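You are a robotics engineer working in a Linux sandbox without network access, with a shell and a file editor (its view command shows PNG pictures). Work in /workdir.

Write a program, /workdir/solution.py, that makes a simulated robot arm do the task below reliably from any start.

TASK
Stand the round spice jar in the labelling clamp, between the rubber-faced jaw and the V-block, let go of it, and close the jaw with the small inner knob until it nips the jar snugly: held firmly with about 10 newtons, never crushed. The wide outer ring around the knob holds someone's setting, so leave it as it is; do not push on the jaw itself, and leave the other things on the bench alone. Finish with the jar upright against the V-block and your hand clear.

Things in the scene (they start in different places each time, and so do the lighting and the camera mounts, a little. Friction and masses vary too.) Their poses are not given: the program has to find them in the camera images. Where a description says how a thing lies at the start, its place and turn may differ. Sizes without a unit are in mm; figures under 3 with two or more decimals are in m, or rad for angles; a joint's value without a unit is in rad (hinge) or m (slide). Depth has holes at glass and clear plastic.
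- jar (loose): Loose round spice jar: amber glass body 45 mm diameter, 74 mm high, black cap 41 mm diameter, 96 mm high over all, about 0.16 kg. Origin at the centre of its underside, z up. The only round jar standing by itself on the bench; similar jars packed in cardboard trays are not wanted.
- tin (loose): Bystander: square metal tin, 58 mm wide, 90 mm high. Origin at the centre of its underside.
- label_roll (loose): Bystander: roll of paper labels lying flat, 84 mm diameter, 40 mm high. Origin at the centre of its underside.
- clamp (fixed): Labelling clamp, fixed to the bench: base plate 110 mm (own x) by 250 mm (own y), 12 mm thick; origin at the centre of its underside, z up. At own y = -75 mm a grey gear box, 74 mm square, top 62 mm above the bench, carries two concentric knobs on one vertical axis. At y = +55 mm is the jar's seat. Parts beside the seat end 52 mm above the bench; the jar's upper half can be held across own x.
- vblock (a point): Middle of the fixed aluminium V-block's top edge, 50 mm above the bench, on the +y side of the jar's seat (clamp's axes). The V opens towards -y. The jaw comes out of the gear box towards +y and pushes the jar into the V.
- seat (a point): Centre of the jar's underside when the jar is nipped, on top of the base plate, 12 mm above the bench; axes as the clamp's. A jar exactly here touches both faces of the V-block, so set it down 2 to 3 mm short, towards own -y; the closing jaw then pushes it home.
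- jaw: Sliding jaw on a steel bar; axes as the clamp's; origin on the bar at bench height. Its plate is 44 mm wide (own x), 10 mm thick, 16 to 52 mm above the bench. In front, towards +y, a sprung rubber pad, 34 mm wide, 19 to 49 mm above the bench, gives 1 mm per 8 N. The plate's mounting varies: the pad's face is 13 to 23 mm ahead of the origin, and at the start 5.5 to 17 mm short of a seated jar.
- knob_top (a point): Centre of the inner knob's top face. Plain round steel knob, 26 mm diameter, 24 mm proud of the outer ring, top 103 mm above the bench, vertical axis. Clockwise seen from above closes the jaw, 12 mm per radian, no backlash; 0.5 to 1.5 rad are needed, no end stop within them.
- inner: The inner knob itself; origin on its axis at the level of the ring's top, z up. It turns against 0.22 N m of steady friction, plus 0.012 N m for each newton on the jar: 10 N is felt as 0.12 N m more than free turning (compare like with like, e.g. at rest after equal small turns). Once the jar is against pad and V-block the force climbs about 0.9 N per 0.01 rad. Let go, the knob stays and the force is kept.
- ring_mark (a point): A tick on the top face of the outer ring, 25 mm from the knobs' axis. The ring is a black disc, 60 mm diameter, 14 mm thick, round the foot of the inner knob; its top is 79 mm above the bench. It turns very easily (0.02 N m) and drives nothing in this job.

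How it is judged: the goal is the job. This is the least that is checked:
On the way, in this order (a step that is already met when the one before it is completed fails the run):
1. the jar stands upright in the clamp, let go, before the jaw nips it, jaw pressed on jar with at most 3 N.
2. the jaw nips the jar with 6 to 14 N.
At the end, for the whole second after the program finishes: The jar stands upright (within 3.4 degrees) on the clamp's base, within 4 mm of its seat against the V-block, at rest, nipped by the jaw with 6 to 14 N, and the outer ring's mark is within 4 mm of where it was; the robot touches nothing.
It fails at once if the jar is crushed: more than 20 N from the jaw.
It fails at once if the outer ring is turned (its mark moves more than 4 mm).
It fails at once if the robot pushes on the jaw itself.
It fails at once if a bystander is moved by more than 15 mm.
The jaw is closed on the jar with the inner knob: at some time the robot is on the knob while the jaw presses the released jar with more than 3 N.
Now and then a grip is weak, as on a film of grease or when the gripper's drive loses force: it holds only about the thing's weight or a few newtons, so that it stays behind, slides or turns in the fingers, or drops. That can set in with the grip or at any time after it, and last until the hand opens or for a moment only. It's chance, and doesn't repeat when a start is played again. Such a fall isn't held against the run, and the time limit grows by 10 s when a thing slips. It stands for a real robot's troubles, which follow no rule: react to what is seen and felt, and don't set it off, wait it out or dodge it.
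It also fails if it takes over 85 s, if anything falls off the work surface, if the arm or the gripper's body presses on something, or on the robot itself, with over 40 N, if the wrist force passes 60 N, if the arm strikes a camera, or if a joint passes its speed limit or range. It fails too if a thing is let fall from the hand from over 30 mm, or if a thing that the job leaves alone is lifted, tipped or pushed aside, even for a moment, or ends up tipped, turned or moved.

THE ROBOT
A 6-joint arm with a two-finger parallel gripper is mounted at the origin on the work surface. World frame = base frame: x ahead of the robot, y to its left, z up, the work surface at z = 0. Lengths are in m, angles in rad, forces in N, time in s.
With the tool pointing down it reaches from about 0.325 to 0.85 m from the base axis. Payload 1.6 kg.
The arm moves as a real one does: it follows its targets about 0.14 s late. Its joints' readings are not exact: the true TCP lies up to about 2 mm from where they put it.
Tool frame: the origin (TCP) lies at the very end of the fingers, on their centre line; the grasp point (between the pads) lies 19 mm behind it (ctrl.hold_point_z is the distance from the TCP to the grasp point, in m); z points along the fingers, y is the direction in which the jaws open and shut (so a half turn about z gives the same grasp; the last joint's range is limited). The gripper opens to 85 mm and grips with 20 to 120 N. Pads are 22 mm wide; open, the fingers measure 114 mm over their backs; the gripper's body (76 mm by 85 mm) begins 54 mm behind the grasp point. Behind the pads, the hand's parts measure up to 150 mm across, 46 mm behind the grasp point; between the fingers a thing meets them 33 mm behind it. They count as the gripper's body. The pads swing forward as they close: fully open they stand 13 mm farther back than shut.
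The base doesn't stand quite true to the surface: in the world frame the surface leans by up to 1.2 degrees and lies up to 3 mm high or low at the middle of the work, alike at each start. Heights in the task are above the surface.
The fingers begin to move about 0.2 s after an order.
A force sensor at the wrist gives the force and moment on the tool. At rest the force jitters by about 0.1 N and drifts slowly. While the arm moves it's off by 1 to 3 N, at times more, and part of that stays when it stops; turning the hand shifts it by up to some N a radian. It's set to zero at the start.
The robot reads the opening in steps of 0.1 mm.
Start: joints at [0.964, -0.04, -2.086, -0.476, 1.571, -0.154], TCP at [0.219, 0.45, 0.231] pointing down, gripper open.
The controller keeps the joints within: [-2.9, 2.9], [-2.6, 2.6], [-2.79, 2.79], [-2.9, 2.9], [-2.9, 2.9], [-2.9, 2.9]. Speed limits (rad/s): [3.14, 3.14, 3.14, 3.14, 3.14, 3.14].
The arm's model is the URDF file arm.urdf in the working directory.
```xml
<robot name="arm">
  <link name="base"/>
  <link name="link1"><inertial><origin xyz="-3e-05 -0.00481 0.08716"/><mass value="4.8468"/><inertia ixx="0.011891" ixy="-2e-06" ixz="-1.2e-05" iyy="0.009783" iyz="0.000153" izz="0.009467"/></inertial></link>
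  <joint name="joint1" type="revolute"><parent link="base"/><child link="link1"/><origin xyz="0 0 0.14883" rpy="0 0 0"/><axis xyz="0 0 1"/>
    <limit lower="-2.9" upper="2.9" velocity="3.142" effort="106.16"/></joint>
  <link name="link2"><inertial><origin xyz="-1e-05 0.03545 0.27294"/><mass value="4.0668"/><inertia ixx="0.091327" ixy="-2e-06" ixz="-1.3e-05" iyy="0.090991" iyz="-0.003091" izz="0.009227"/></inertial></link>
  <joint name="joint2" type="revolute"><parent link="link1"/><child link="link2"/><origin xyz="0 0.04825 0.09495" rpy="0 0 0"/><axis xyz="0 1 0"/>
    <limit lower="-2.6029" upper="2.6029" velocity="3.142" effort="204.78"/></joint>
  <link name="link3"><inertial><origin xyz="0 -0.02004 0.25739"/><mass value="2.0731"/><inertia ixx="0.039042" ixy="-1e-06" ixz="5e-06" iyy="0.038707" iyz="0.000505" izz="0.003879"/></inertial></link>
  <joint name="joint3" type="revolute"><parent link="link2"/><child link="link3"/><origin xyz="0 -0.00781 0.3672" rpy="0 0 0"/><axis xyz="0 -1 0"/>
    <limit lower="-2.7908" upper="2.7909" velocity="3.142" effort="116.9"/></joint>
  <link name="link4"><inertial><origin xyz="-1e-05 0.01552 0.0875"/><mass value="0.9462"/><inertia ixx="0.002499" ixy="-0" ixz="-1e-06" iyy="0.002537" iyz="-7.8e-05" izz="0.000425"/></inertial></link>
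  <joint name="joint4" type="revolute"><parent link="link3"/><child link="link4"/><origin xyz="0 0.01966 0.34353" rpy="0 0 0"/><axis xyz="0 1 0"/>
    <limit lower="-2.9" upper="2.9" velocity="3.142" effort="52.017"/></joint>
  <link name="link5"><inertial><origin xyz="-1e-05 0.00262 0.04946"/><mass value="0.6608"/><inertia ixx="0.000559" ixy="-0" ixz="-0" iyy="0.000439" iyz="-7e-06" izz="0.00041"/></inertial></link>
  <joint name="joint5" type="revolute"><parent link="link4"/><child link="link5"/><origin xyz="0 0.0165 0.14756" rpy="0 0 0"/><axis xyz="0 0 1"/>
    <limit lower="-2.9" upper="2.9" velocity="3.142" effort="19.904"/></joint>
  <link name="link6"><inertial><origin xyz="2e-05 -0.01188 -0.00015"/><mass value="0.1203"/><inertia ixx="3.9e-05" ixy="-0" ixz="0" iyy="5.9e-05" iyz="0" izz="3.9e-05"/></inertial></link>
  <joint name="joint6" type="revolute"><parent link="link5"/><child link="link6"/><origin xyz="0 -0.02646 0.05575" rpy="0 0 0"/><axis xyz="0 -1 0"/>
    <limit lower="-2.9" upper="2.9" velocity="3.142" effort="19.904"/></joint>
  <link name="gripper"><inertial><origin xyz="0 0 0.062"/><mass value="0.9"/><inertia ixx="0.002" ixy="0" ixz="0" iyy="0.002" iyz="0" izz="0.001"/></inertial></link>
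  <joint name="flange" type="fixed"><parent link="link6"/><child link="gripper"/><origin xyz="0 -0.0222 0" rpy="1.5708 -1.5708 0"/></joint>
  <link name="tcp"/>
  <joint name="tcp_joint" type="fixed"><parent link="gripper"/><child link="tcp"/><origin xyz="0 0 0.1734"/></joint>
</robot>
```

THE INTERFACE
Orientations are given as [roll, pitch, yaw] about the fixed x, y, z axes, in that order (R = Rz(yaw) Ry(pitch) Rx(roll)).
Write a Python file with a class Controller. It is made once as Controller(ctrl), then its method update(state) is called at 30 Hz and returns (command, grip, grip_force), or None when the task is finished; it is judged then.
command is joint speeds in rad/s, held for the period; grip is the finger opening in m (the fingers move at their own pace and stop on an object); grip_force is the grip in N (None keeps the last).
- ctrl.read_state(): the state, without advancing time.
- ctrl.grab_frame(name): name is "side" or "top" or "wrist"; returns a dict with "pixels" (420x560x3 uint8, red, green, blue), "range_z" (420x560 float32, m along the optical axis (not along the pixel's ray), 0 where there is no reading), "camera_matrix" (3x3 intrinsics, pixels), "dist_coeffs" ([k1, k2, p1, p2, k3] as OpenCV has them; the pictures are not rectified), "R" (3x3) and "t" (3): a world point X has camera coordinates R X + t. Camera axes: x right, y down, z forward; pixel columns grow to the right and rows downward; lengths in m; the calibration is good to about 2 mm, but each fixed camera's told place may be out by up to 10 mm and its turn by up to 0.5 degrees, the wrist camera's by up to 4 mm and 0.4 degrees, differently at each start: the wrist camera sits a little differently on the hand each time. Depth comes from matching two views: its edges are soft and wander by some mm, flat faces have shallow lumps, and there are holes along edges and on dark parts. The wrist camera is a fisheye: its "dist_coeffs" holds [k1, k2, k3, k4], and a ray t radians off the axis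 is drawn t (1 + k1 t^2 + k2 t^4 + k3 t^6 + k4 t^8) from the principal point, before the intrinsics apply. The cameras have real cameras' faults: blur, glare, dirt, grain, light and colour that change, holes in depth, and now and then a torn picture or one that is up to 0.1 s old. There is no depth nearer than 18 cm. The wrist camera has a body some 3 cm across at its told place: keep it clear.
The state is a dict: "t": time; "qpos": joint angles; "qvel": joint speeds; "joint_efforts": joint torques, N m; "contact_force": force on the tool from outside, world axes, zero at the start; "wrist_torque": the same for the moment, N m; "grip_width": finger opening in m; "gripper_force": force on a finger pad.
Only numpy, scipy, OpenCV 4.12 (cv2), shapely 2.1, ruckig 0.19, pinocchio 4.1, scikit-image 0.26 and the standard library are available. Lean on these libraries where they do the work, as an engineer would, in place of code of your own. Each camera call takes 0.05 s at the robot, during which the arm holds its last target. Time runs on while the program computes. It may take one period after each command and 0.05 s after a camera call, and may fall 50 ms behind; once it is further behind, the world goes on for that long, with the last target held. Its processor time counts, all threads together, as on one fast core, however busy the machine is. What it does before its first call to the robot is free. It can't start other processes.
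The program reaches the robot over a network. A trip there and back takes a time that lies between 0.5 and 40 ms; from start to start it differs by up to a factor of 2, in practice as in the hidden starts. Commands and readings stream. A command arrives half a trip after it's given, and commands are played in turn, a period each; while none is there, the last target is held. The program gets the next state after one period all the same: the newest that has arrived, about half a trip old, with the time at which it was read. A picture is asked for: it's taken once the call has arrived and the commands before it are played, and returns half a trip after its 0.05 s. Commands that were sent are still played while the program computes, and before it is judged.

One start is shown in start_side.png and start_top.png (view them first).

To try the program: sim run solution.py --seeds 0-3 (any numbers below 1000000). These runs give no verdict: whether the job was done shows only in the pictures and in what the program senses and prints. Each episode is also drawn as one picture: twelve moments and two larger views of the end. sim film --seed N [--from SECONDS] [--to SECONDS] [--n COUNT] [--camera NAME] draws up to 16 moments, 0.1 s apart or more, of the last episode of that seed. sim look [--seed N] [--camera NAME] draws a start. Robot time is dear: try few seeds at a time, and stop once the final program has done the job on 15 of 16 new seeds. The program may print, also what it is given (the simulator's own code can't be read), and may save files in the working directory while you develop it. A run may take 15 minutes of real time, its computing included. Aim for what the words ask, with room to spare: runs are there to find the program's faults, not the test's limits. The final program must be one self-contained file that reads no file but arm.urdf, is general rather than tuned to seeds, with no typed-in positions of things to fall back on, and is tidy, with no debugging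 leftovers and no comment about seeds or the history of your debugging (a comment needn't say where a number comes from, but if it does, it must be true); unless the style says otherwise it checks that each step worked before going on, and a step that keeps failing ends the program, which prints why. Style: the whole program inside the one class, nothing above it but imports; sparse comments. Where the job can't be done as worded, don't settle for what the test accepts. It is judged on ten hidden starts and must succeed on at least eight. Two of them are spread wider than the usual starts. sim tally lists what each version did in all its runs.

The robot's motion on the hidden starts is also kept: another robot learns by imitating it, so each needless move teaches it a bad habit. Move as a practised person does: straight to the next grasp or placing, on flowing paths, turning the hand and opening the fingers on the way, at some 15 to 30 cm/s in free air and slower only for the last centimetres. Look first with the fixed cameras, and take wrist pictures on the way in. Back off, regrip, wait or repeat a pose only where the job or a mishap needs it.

View /workdir/start_side.png

View /workdir/start_top.png

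```bash
cd /workdir; ls -la; sim --help; sim run --help; sim look --help; sim film --help; nproc; python3 -V
```

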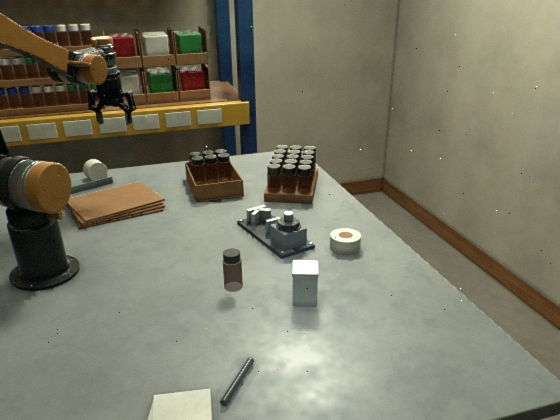

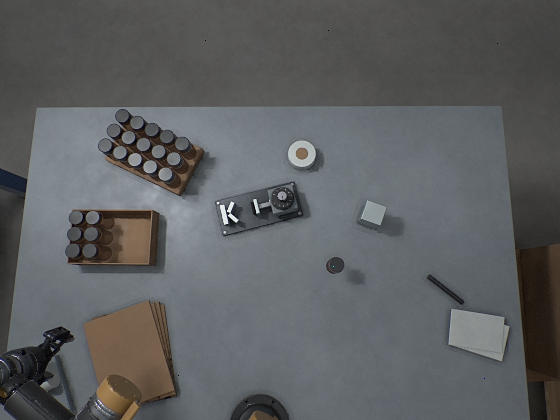

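```text
total 640
drwxr-xr-x  3 agent agent   4096 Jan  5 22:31 .
drwxr-xr-x 23 root  root    4096 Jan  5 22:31 ..
-rw-r--r--  1 agent agent   3058 Jan  1  1970 arm.urdf
drwxr-xr-x  2 agent agent   4096 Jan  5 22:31 pics
-rw-r--r--  1 agent agent 344433 Jan  1  1970 start_side.png
-rw-r--r--  1 agent agent 287867 Jan  1  1970 start_top.png
usage: sim [-h] {run,look,film,tally} ...

positional arguments:
  {run,look,film,tally}

options:
  -h, --help            show this help message and exit
usage: sim run [-h] [--seeds SEEDS] [--film] program

positional arguments:
  program

options:
  -h, --help     show this help message and exit
  --seeds SEEDS
  --film
usage: sim look [-h] [--seed SEED] [--camera CAMERA]

options:
  -h, --help       show this help message and exit
  --seed SEED
  --camera CAMERA
usage: sim film [-h] [--seed SEED] [--from START] [--to STOP] [--n N]
                [--camera CAMERA]

options:
  -h, --help       show this help message and exit
  --seed SEED
  --from START
  --to STOP
  --n N
  --camera CAMERA
4
Python 3.13.15
```

```bash
cd /workdir; mkdir -p data; cat > probe.py <<'E'
import numpy as np, pickle, os, time
class Controller:
    def __init__(s, ctrl):
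        s.c=ctrl
    def update(s, st):
        d={n:[s.c.grab_frame(n) for _ in range(3)] for n in ("top","side","wrist")}
        d['st']=st
        k=int(abs(d['top'][0]['t'][0])*1e7)
        print(k, st, s.c.hold_point_z, [a for a in dir(s.c) if a[0]!='_'])
        pickle.dump(d,open(f'data/p{k}.pkl','wb'))
        return None
E
time sim run probe.py --seeds 0-7; ls data pics
```

```text
seed 0: ran (1.76 s)
  peaks (forces smoothed over 0.04 s; joint_speed as a share of its limit): {'wrist_N': 0.01, 'joint_speed': 0.0}
  printed:
    742095 {'t': 0.0, 'qpos': array([ 0.96304096, -0.03977692, -2.08635733, -0.473415  ,  1.57031667,
           -0.15380742]), 'qvel': array([ 1.69325512e-03, -1.18427842e-03, -3.02234609e-03, -1.70699148e-03,
           -2.95541445e-03, -5.61827453e-05]), 'joint_efforts': array([ 1.14023179e-01, -1.95508823e+01,  1.97664493e+01, -4.32480151e+00,
           -6.65802612e-04,  9.79247243e-03]), 'contact_force': array([0., 0., 0.]), 'wrist_torque': array([-2.98052229e-05, -4.19369008e-04,  2.53680674e-04]), 'gripper_force': 0.0, 'grip_width': 0.08544500000000001} 0.0187 ['MotionError', 'grab_frame', 'hold_point_z', 'read_state']
seed 1: ran (1.77 s)
  peaks (forces smoothed over 0.04 s; joint_speed as a share of its limit): {'wrist_N': 0.01, 'joint_speed': 0.0}
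  printed:
    469338 {'t': 0.0, 'qpos': array([ 0.96304445, -0.03977372, -2.0863622 , -0.47341848,  1.57031766,
           -0.15379819]), 'qvel': array([-0.00075169,  0.00053924, -0.00250088, -0.00038266,  0.0038481 ,
            0.00302878]), 'joint_efforts': array([  0.11934031, -19.58303497,  19.7785848 ,  -4.32116018,
             0.02642914,   0.022818  ]), 'contact_force': array([0., 0., 0.]), 'wrist_torque': array([0.00486073, 0.0032403 , 0.00183157]), 'gripper_force': 0.0, 'grip_width': 0.08544500000000001} 0.0187 ['MotionError', 'grab_frame', 'hold_point_z', 'read_state']
seed 2: ran (1.77 s)
  peaks (forces smoothed over 0.04 s; joint_speed as a share of its limit): {'wrist_N': 0.01, 'joint_speed': 0.0}
  printed:
    225408 {'t': 0.0, 'qpos': array([ 0.96304915, -0.0397736 , -2.08635995, -0.47341533,  1.57031386,
           -0.15379539]), 'qvel': array([-0.00119259, -0.00166821,  0.00276662,  0.00104014,  0.00213495,
           -0.00265592]), 'joint_efforts': array([ 1.14111263e-01, -1.96046484e+01,  1.97654910e+01, -4.32529032e+00,
            1.55905525e-03, -1.76775357e-02]), 'contact_force': array([0., 0., 0.]), 'wrist_torque': array([-7.46176477e-05,  7.06157186e-04,  5.32508510e-04]), 'gripper_force': 0.0, 'grip_width': 0.08544500000000001} 0.0187 ['MotionError', 'grab_frame', 'hold_point_z', 'read_state']
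seed 3: ran (1.76 s)
  peaks (forces smoothed over 0.04 s; joint_speed as a share of its limit): {'wrist_N': 0.01, 'joint_speed': 0.0}
  printed:
    812503 {'t': 0.0, 'qpos': array([ 0.96304576, -0.03977423, -2.08636344, -0.47341572,  1.57032236,
           -0.15380003]), 'qvel': array([-0.00177485,  0.00168251,  0.00090521,  0.00174393, -0.00070583,
           -0.00182564]), 'joint_efforts': array([ 9.35892844e-02, -1.96409610e+01,  1.97599671e+01, -4.29778189e+00,
            1.31295292e-02, -3.53156438e-03]), 'contact_force': array([0., 0., 0.]), 'wrist_torque': array([-0.00382658,  0.00059935,  0.0029171 ]), 'gripper_force': 0.0, 'grip_width': 0.08544500000000001} 0.0187 ['MotionError', 'grab_frame', 'hold_point_z', 'read_state']
seed 4: ran (1.76 s)
  peaks (forces smoothed over 0.04 s; joint_speed as a share of its limit): {'wrist_N': 0.01, 'joint_speed': 0.0}
  printed:
    1232625 {'t': 0.0, 'qpos': array([ 0.96304527, -0.03977358, -2.08636094, -0.47341293,  1.57031839,
           -0.15380027]), 'qvel': array([-0.00046116,  0.00075321, -0.00048736, -0.00181369, -0.00163923,
            0.00078484]), 'joint_efforts': array([ 1.09835157e-01, -1.96236728e+01,  1.97598573e+01, -4.31556683e+00,
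           -2.03690123e-02, -1.34329359e-02]), 'contact_force': array([0., 0., 0.]), 'wrist_torque': array([ 0.00067881, -0.00126959,  0.00594107]), 'gripper_force': 0.0, 'grip_width': 0.08544500000000001} 0.0187 ['MotionError', 'grab_frame', 'hold_point_z', 'read_state']
seed 5: ran (1.76 s)
  peaks (forces smoothed over 0.04 s; joint_speed as a share of its limit): {'wrist_N': 0.01, 'joint_speed': 0.0}
  printed:
    208816 {'t': 0.0, 'qpos': array([ 0.96304603, -0.03977728, -2.08636185, -0.47342105,  1.57031905,
           -0.15380465]), 'qvel': array([ 0.00088598,  0.00364737, -0.00120541, -0.00339115,  0.00108229,
           -0.00011177]), 'joint_efforts': array([ 1.12260485e-01, -1.96686119e+01,  1.97352983e+01, -4.30426559e+00,
           -2.69499116e-02,  1.14000088e-02]), 'contact_force': array([0., 0., 0.]), 'wrist_torque': array([-0.00571763, -0.00201095, -0.00048779]), 'gripper_force': 0.0, 'grip_width': 0.08544500000000001} 0.0187 ['MotionError', 'grab_frame', 'hold_point_z', 'read_state']
seed 6: ran (1.77 s)
  peaks (forces smoothed over 0.04 s; joint_speed as a share of its limit): {'wrist_N': 0.01, 'joint_speed': 0.0}
  printed:
    1028265 {'t': 0.0, 'qpos': array([ 0.96304065, -0.03977785, -2.08636197, -0.47341722,  1.5703127 ,
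           -0.15379599]), 'qvel': array([-0.00198607,  0.00296426,  0.00077875, -0.00209285, -0.00114006,
            0.00104861]), 'joint_efforts': array([ 1.02210669e-01, -1.96262608e+01,  1.97638687e+01, -4.29258900e+00,
            2.50250901e-02,  1.09487937e-02]), 'contact_force': array([0., 0., 0.]), 'wrist_torque': array([ 0.00070719, -0.00382633,  0.00263839]), 'gripper_force': 0.0, 'grip_width': 0.08544500000000001} 0.0187 ['MotionError', 'grab_frame', 'hold_point_z', 'read_state']
seed 7: ran (1.76 s)
  peaks (forces smoothed over 0.04 s; joint_speed as a share of its limit): {'wrist_N': 0.01, 'joint_speed': 0.0}
  printed:
    1343419 {'t': 0.0, 'qpos': array([ 0.96304193, -0.03977346, -2.08636271, -0.47342239,  1.57031842,
           -0.15380352]), 'qvel': array([-1.48461804e-03,  4.95386821e-05,  7.05095795e-04,  8.28983214e-05,
            2.92430151e-03, -2.09989059e-03]), 'joint_efforts': array([ 1.09198482e-01, -1.95986161e+01,  1.97439949e+01, -4.26920538e+00,
           -1.72287378e-02, -3.41142785e-02]), 'contact_force': array([0., 0., 0.]), 'wrist_torque': array([ 0.00450904, -0.00157166, -0.00416321]), 'gripper_force': 0.0, 'grip_width': 0.08544500000000001} 0.0187 ['MotionError', 'grab_frame', 'hold_point_z', 'read_state']
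8 run
data:
p1028265.pkl
p1232625.pkl
p1343419.pkl
p208816.pkl
p225408.pkl
p469338.pkl
p742095.pkl
p812503.pkl

pics:

real	0m14.820s
user	0m0.012s
sys	0m0.012s
```

```bash
cd /workdir; i=0; for k in 742095 469338 225408 812503 1232625 208816 1028265 1343419; do mv data/p$k.pkl data/s$i.pkl; i=$((i+1)); done
cat > v.py <<'E'
import numpy as np,pickle,cv2
np.set_printoptions(precision=4,suppress=True)
D=[pickle.load(open(f'data/s{i}.pkl','rb')) for i in range(8)]
for n in ('top','side','wrist'):
  for d in D[:3]:
    f=d[n][0];print(n,f['camera_matrix'].ravel(),f['dist_coeffs'],-f['R'].T@f['t'],f['R'].ravel(), list(f))
  cv2.imwrite(f'm_{n}.png',np.vstack([np.hstack([D[(i*3+j)%8][n][0]['pixels'][...,::-1] for j in range(3)]) for i in range(3)]))
import pinocchio as pin
m=pin.buildModelFromUrdf('arm.urdf');da=m.createData();pin.framesForwardKinematics(m,da,D[0]['st']['qpos']);T=da.oMf[m.getFrameId('tcp')];print(T)
for d in D:
  f=d['wrist'][0];print(T.rotation.T@(-f['R'].T@f['t']-T.translation),(T.rotation.T@f['R'].T).ravel())
E
python3 v.py; python3 -c "import matplotlib"
```

View /workdir/m_top.png

View /workdir/m_side.png

View /workdir/m_wrist.png

```text
top [404.2675   0.     282.6967   0.     404.39   211.3608   0.       0.
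   1.    ] [ 0.0059 -0.0444 -0.0001 -0.0001  0.03  ] [ 0.3684 -0.0737  1.207 ] [-0.0289 -0.9995  0.0093 -0.9785  0.0263 -0.2048  0.2044 -0.015  -0.9788] ['pixels', 'range_z', 'camera_matrix', 'dist_coeffs', 'R', 't']
top [404.2675   0.     282.6967   0.     404.39   211.3608   0.       0.
   1.    ] [ 0.0059 -0.0444 -0.0001 -0.0001  0.03  ] [ 0.3459 -0.0614  1.2247] [-0.0404 -0.9992 -0.0003 -0.9763  0.0396 -0.2128  0.2126 -0.0083 -0.9771] ['pixels', 'range_z', 'camera_matrix', 'dist_coeffs', 'R', 't']
top [404.2675   0.     282.6967   0.     404.39   211.3608   0.       0.
   1.    ] [ 0.0059 -0.0444 -0.0001 -0.0001  0.03  ] [ 0.3608 -0.0462  1.2343] [-0.1083 -0.994   0.0127 -0.9717  0.1031 -0.2123  0.2097 -0.0353 -0.9771] ['pixels', 'range_z', 'camera_matrix', 'dist_coeffs', 'R', 't']
side [517.8833   0.     274.7167   0.     517.8833 230.15     0.       0.
   1.    ] [0.0107 0.     0.     0.     0.    ] [ 0.2222 -1.2732  0.7022] [ 0.9542 -0.2989  0.0113 -0.1231 -0.4269 -0.8959  0.2726  0.8535 -0.4441] ['pixels', 'range_z', 'camera_matrix', 'dist_coeffs', 'R', 't']
side [517.8833   0.     274.7167   0.     517.8833 230.15     0.       0.
   1.    ] [0.0107 0.     0.     0.     0.    ] [ 0.2218 -1.2591  0.7169] [ 0.9486 -0.3157 -0.0196 -0.1607 -0.4276 -0.8896  0.2725  0.8471 -0.4563] ['pixels', 'range_z', 'camera_matrix', 'dist_coeffs', 'R', 't']
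side [517.8833   0.     274.7167   0.     517.8833 230.15     0.       0.
   1.    ] [0.0107 0.     0.     0.     0.    ] [ 0.2192 -1.2524  0.7393] [ 0.95   -0.3117  0.0199 -0.1291 -0.4497 -0.8838  0.2844  0.837  -0.4674] ['pixels', 'range_z', 'camera_matrix', 'dist_coeffs', 'R', 't']
wrist [216.2475   0.     277.68     0.     216.3385 211.677    0.       0.
   1.    ] [-0.0218  0.0016 -0.0009 -0.0003] [0.2482 0.5187 0.3729] [ 0.8988 -0.4384 -0.0002 -0.4188 -0.8587  0.2954 -0.1297 -0.2654 -0.9554] ['pixels', 'range_z', 'camera_matrix', 'dist_coeffs', 'R', 't']
wrist [216.2475   0.     277.68     0.     216.3385 211.677    0.       0.
   1.    ] [-0.0218  0.0016 -0.0009 -0.0003] [0.2482 0.5187 0.3729] [ 0.8988 -0.4384 -0.0002 -0.4188 -0.8587  0.2954 -0.1297 -0.2654 -0.9554] ['pixels', 'range_z', 'camera_matrix', 'dist_coeffs', 'R', 't']
wrist [216.2475   0.     277.68     0.     216.3385 211.677    0.       0.
   1.    ] [-0.0218  0.0016 -0.0009 -0.0003] [0.2482 0.5187 0.3729] [ 0.8988 -0.4384 -0.0002 -0.4188 -0.8587  0.2954 -0.1297 -0.2654 -0.9554] ['pixels', 'range_z', 'camera_matrix', 'dist_coeffs', 'R', 't']
  R =
    0.438519     0.898722 -0.000962343
    0.898719     -0.43852  -0.00221713
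 -0.00241459  0.000107378    -0.999997
  p = 0.219037 0.448856   0.2308

[ 0.0752 -0.0044 -0.1423] [ 0.0001 -0.9561 -0.2931  1.      0.0002 -0.0003  0.0003 -0.2931  0.9561]
[ 0.0752 -0.0044 -0.1423] [ 0.0001 -0.9561 -0.2931  1.      0.0002 -0.0003  0.0003 -0.2931  0.9561]
[ 0.0752 -0.0044 -0.1423] [ 0.0001 -0.9561 -0.2931  1.      0.0002 -0.0003  0.0003 -0.2931  0.9561]
[ 0.0752 -0.0044 -0.1423] [ 0.0001 -0.9561 -0.2931  1.      0.0002 -0.0003  0.0003 -0.2931  0.9561]
[ 0.0752 -0.0044 -0.1423] [ 0.0001 -0.9561 -0.2931  1.      0.0002 -0.0003  0.0003 -0.2931  0.9561]
[ 0.0752 -0.0044 -0.1423] [ 0.0001 -0.9561 -0.2931  1.      0.0002 -0.0003  0.0003 -0.2931  0.9561]
[ 0.0752 -0.0044 -0.1423] [ 0.0001 -0.9561 -0.2931  1.      0.0002 -0.0003  0.0003 -0.2931  0.9561]
[ 0.0752 -0.0044 -0.1423] [ 0.0001 -0.9561 -0.2931  1.      0.0002 -0.0003  0.0003 -0.2931  0.9561]
Traceback (most recent call last):
  File "<string>", line 1, in <module>
    import matplotlib
ModuleNotFoundError: No module named 'matplotlib'
```

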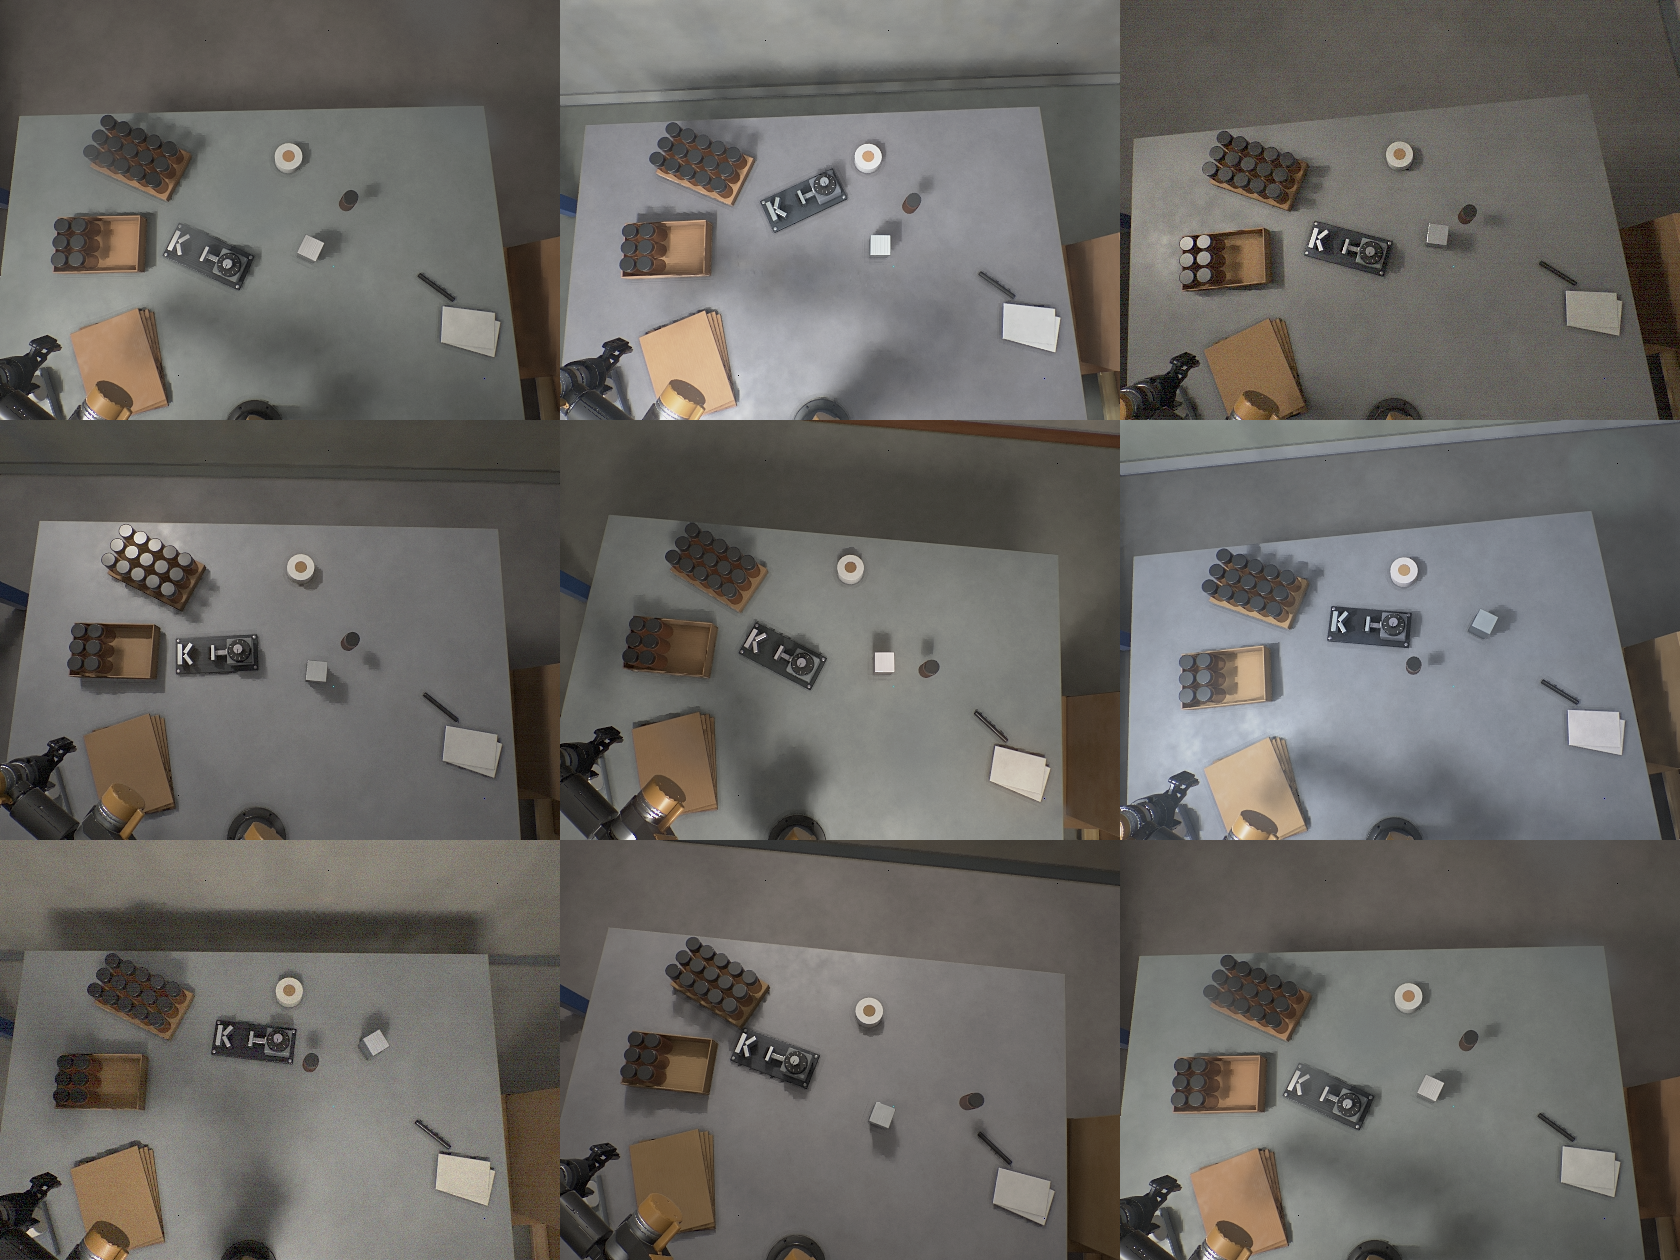

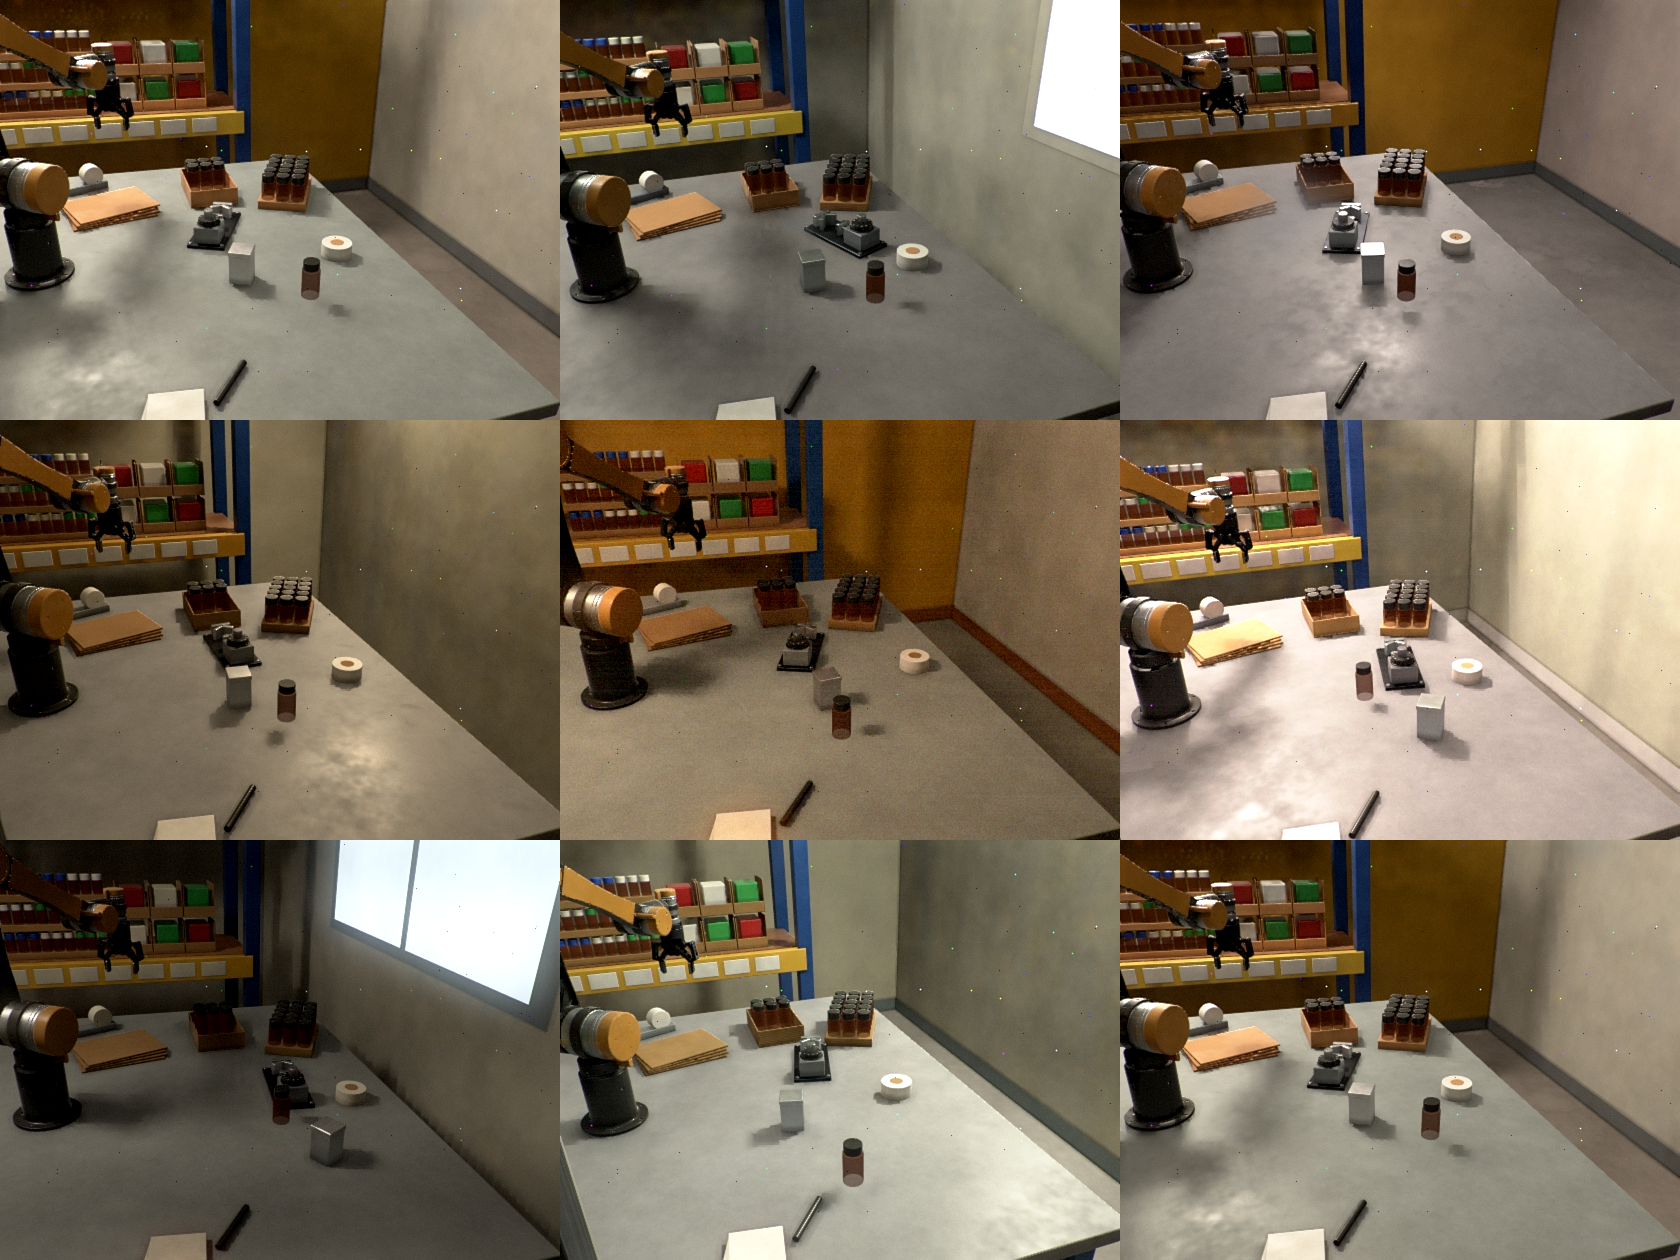

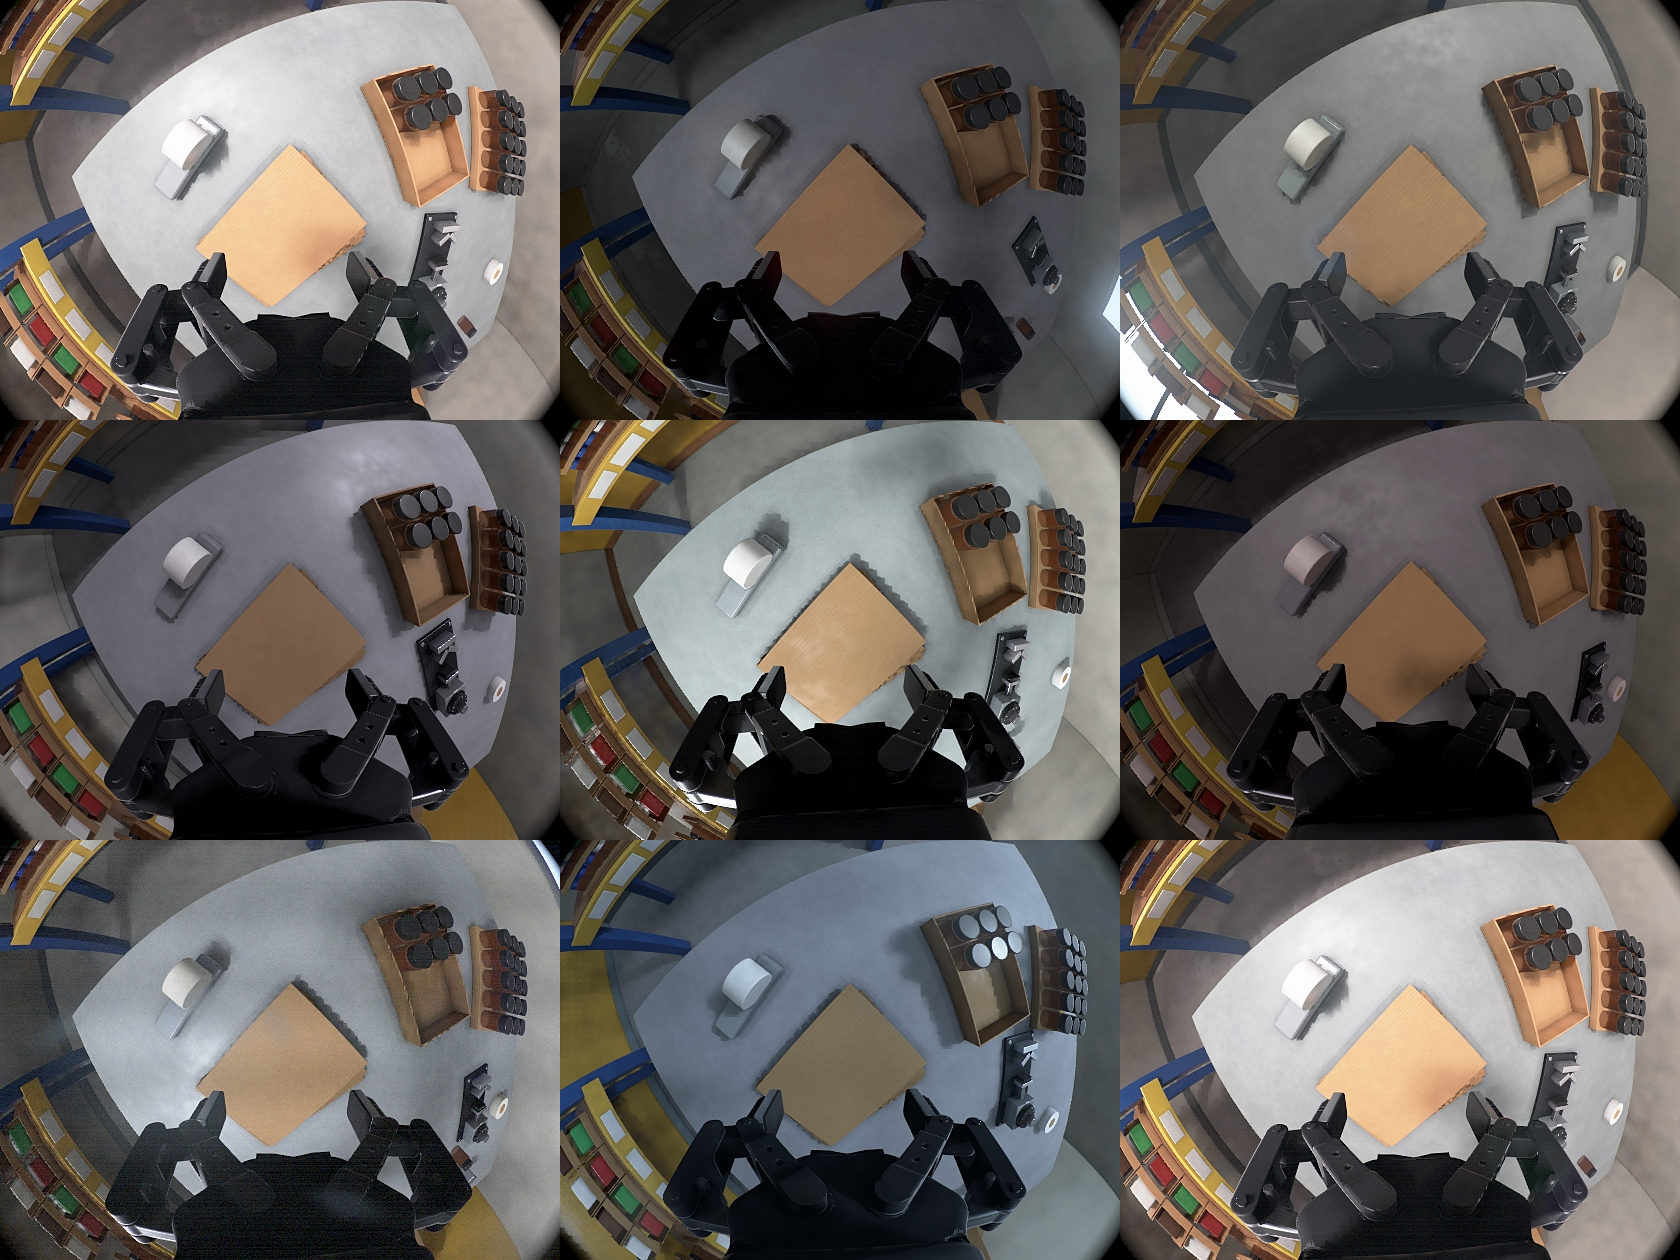

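```bash
cd /workdir; cat > u.py <<'E'
import numpy as np,pickle,cv2
np.set_printoptions(precision=4,suppress=True,linewidth=160)
def rays(f):
    u,v=np.meshgrid(np.arange(560.),np.arange(420.));p=np.stack([u,v],-1).reshape(-1,1,2)
    if len(f['dist_coeffs'])==4: r=cv2.fisheye.undistortPoints(p,f['camera_matrix'],np.array(f['dist_coeffs']))
    else: r=cv2.undistortPoints(p,f['camera_matrix'],np.array(f['dist_coeffs']))
    return np.dstack([r.reshape(420,560,2),np.ones((420,560))])
def cloud(f):
    return (rays(f)*f['range_z'][...,None]-f['t'])@f['R']
def plane(P,ok):
    Q=P[ok&(abs(P[...,2])<.04)&(P[...,0]>0)&(P[...,0]<.9)&(abs(P[...,1])<.7)]
    A=np.c_[Q[:,0]-.55,Q[:,1],np.ones(len(Q))];k=np.ones(len(Q),bool)
    for th in(.015,.008,.005,.004): 
        c=np.linalg.lstsq(A[k],Q[k,2],rcond=None)[0];k=abs(A@c-Q[:,2])<th
    return c,np.std((A@c-Q[:,2])[k])
def hcol(H,ok):
    im=cv2.applyColorMap(np.clip((H+.01)/.125*255,0,255).astype(np.uint8),cv2.COLORMAP_TURBO);im[~ok]=255;return im
E
cat > v.py <<'E'
from u import *
D=[pickle.load(open(f'data/s{i}.pkl','rb')) for i in range(8)]
for n in ('top','side','wrist'):
  o=[]
  for d in D:
    f=d[n][0];P=cloud(f);ok=f['range_z']>0;c,s=plane(P,ok);print(n,c,s)
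    H=P[...,2]-(c[0]*(P[...,0]-.55)+c[1]*P[...,1]+c[2])
    o.append(cv2.resize(hcol(H,ok)[100:330,120:440],None,fx=2,fy=2,interpolation=0))
  cv2.imwrite(f'm_{n}.png',np.vstack([np.hstack([o[(i*3+j)%8] for j in range(3)]) for i in range(3)]))
E
python3 v.py
```

View /workdir/m_top.png

View /workdir/m_side.png

```text
top [ 0.0008 -0.01    0.0022] 0.0020678162168513803
top [ 0.0006 -0.0042  0.0006] 0.0020762264702035072
top [ 0.0065 -0.0102  0.0023] 0.0020779971660395843
top [ 0.0012 -0.0171 -0.0005] 0.002077167941631018
top [-0.0009 -0.0111 -0.0088] 0.0020803514936535315
top [ 0.0022 -0.0112 -0.0046] 0.00207692905008162
top [ 0.0035 -0.018   0.0002] 0.0020630594848913006
top [ 0.0079 -0.0128 -0.0007] 0.002075019565910364
side [-0.0043 -0.0069  0.0009] 0.0018960700778720735
side [-0.0009 -0.0131 -0.0095] 0.0019172869276141223
side [ 0.0106 -0.0072  0.0031] 0.0019135897871659995
side [ 0.0046 -0.0188 -0.0125] 0.0019315383823049605
side [-0.0022 -0.0077 -0.0001] 0.0019005918865429058
side [ 0.0056 -0.0056  0.0068] 0.0019188491717853583
side [ 0.0098 -0.0117 -0.0012] 0.0019106847807738433
side [ 0.0028 -0.0105  0.0047] 0.0019408876520852567
wrist [-0.0056 -0.0069 -0.0051] 0.0010882193008995222
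wrist [-0.002  -0.009  -0.0038] 0.0010904080354653398
wrist [ 0.003  -0.0095 -0.0019] 0.0010944434422896932
wrist [-0.0037 -0.0087 -0.0025] 0.0010902889964886481
wrist [-0.0022 -0.0094 -0.0054] 0.0011056149689587346
wrist [ 0.0008 -0.0085 -0.0041] 0.0011006166638796338
wrist [-0.0028 -0.0094  0.0004] 0.0010964824663971977
wrist [-0.0006 -0.0124 -0.0003] 0.0010888484302889812
```

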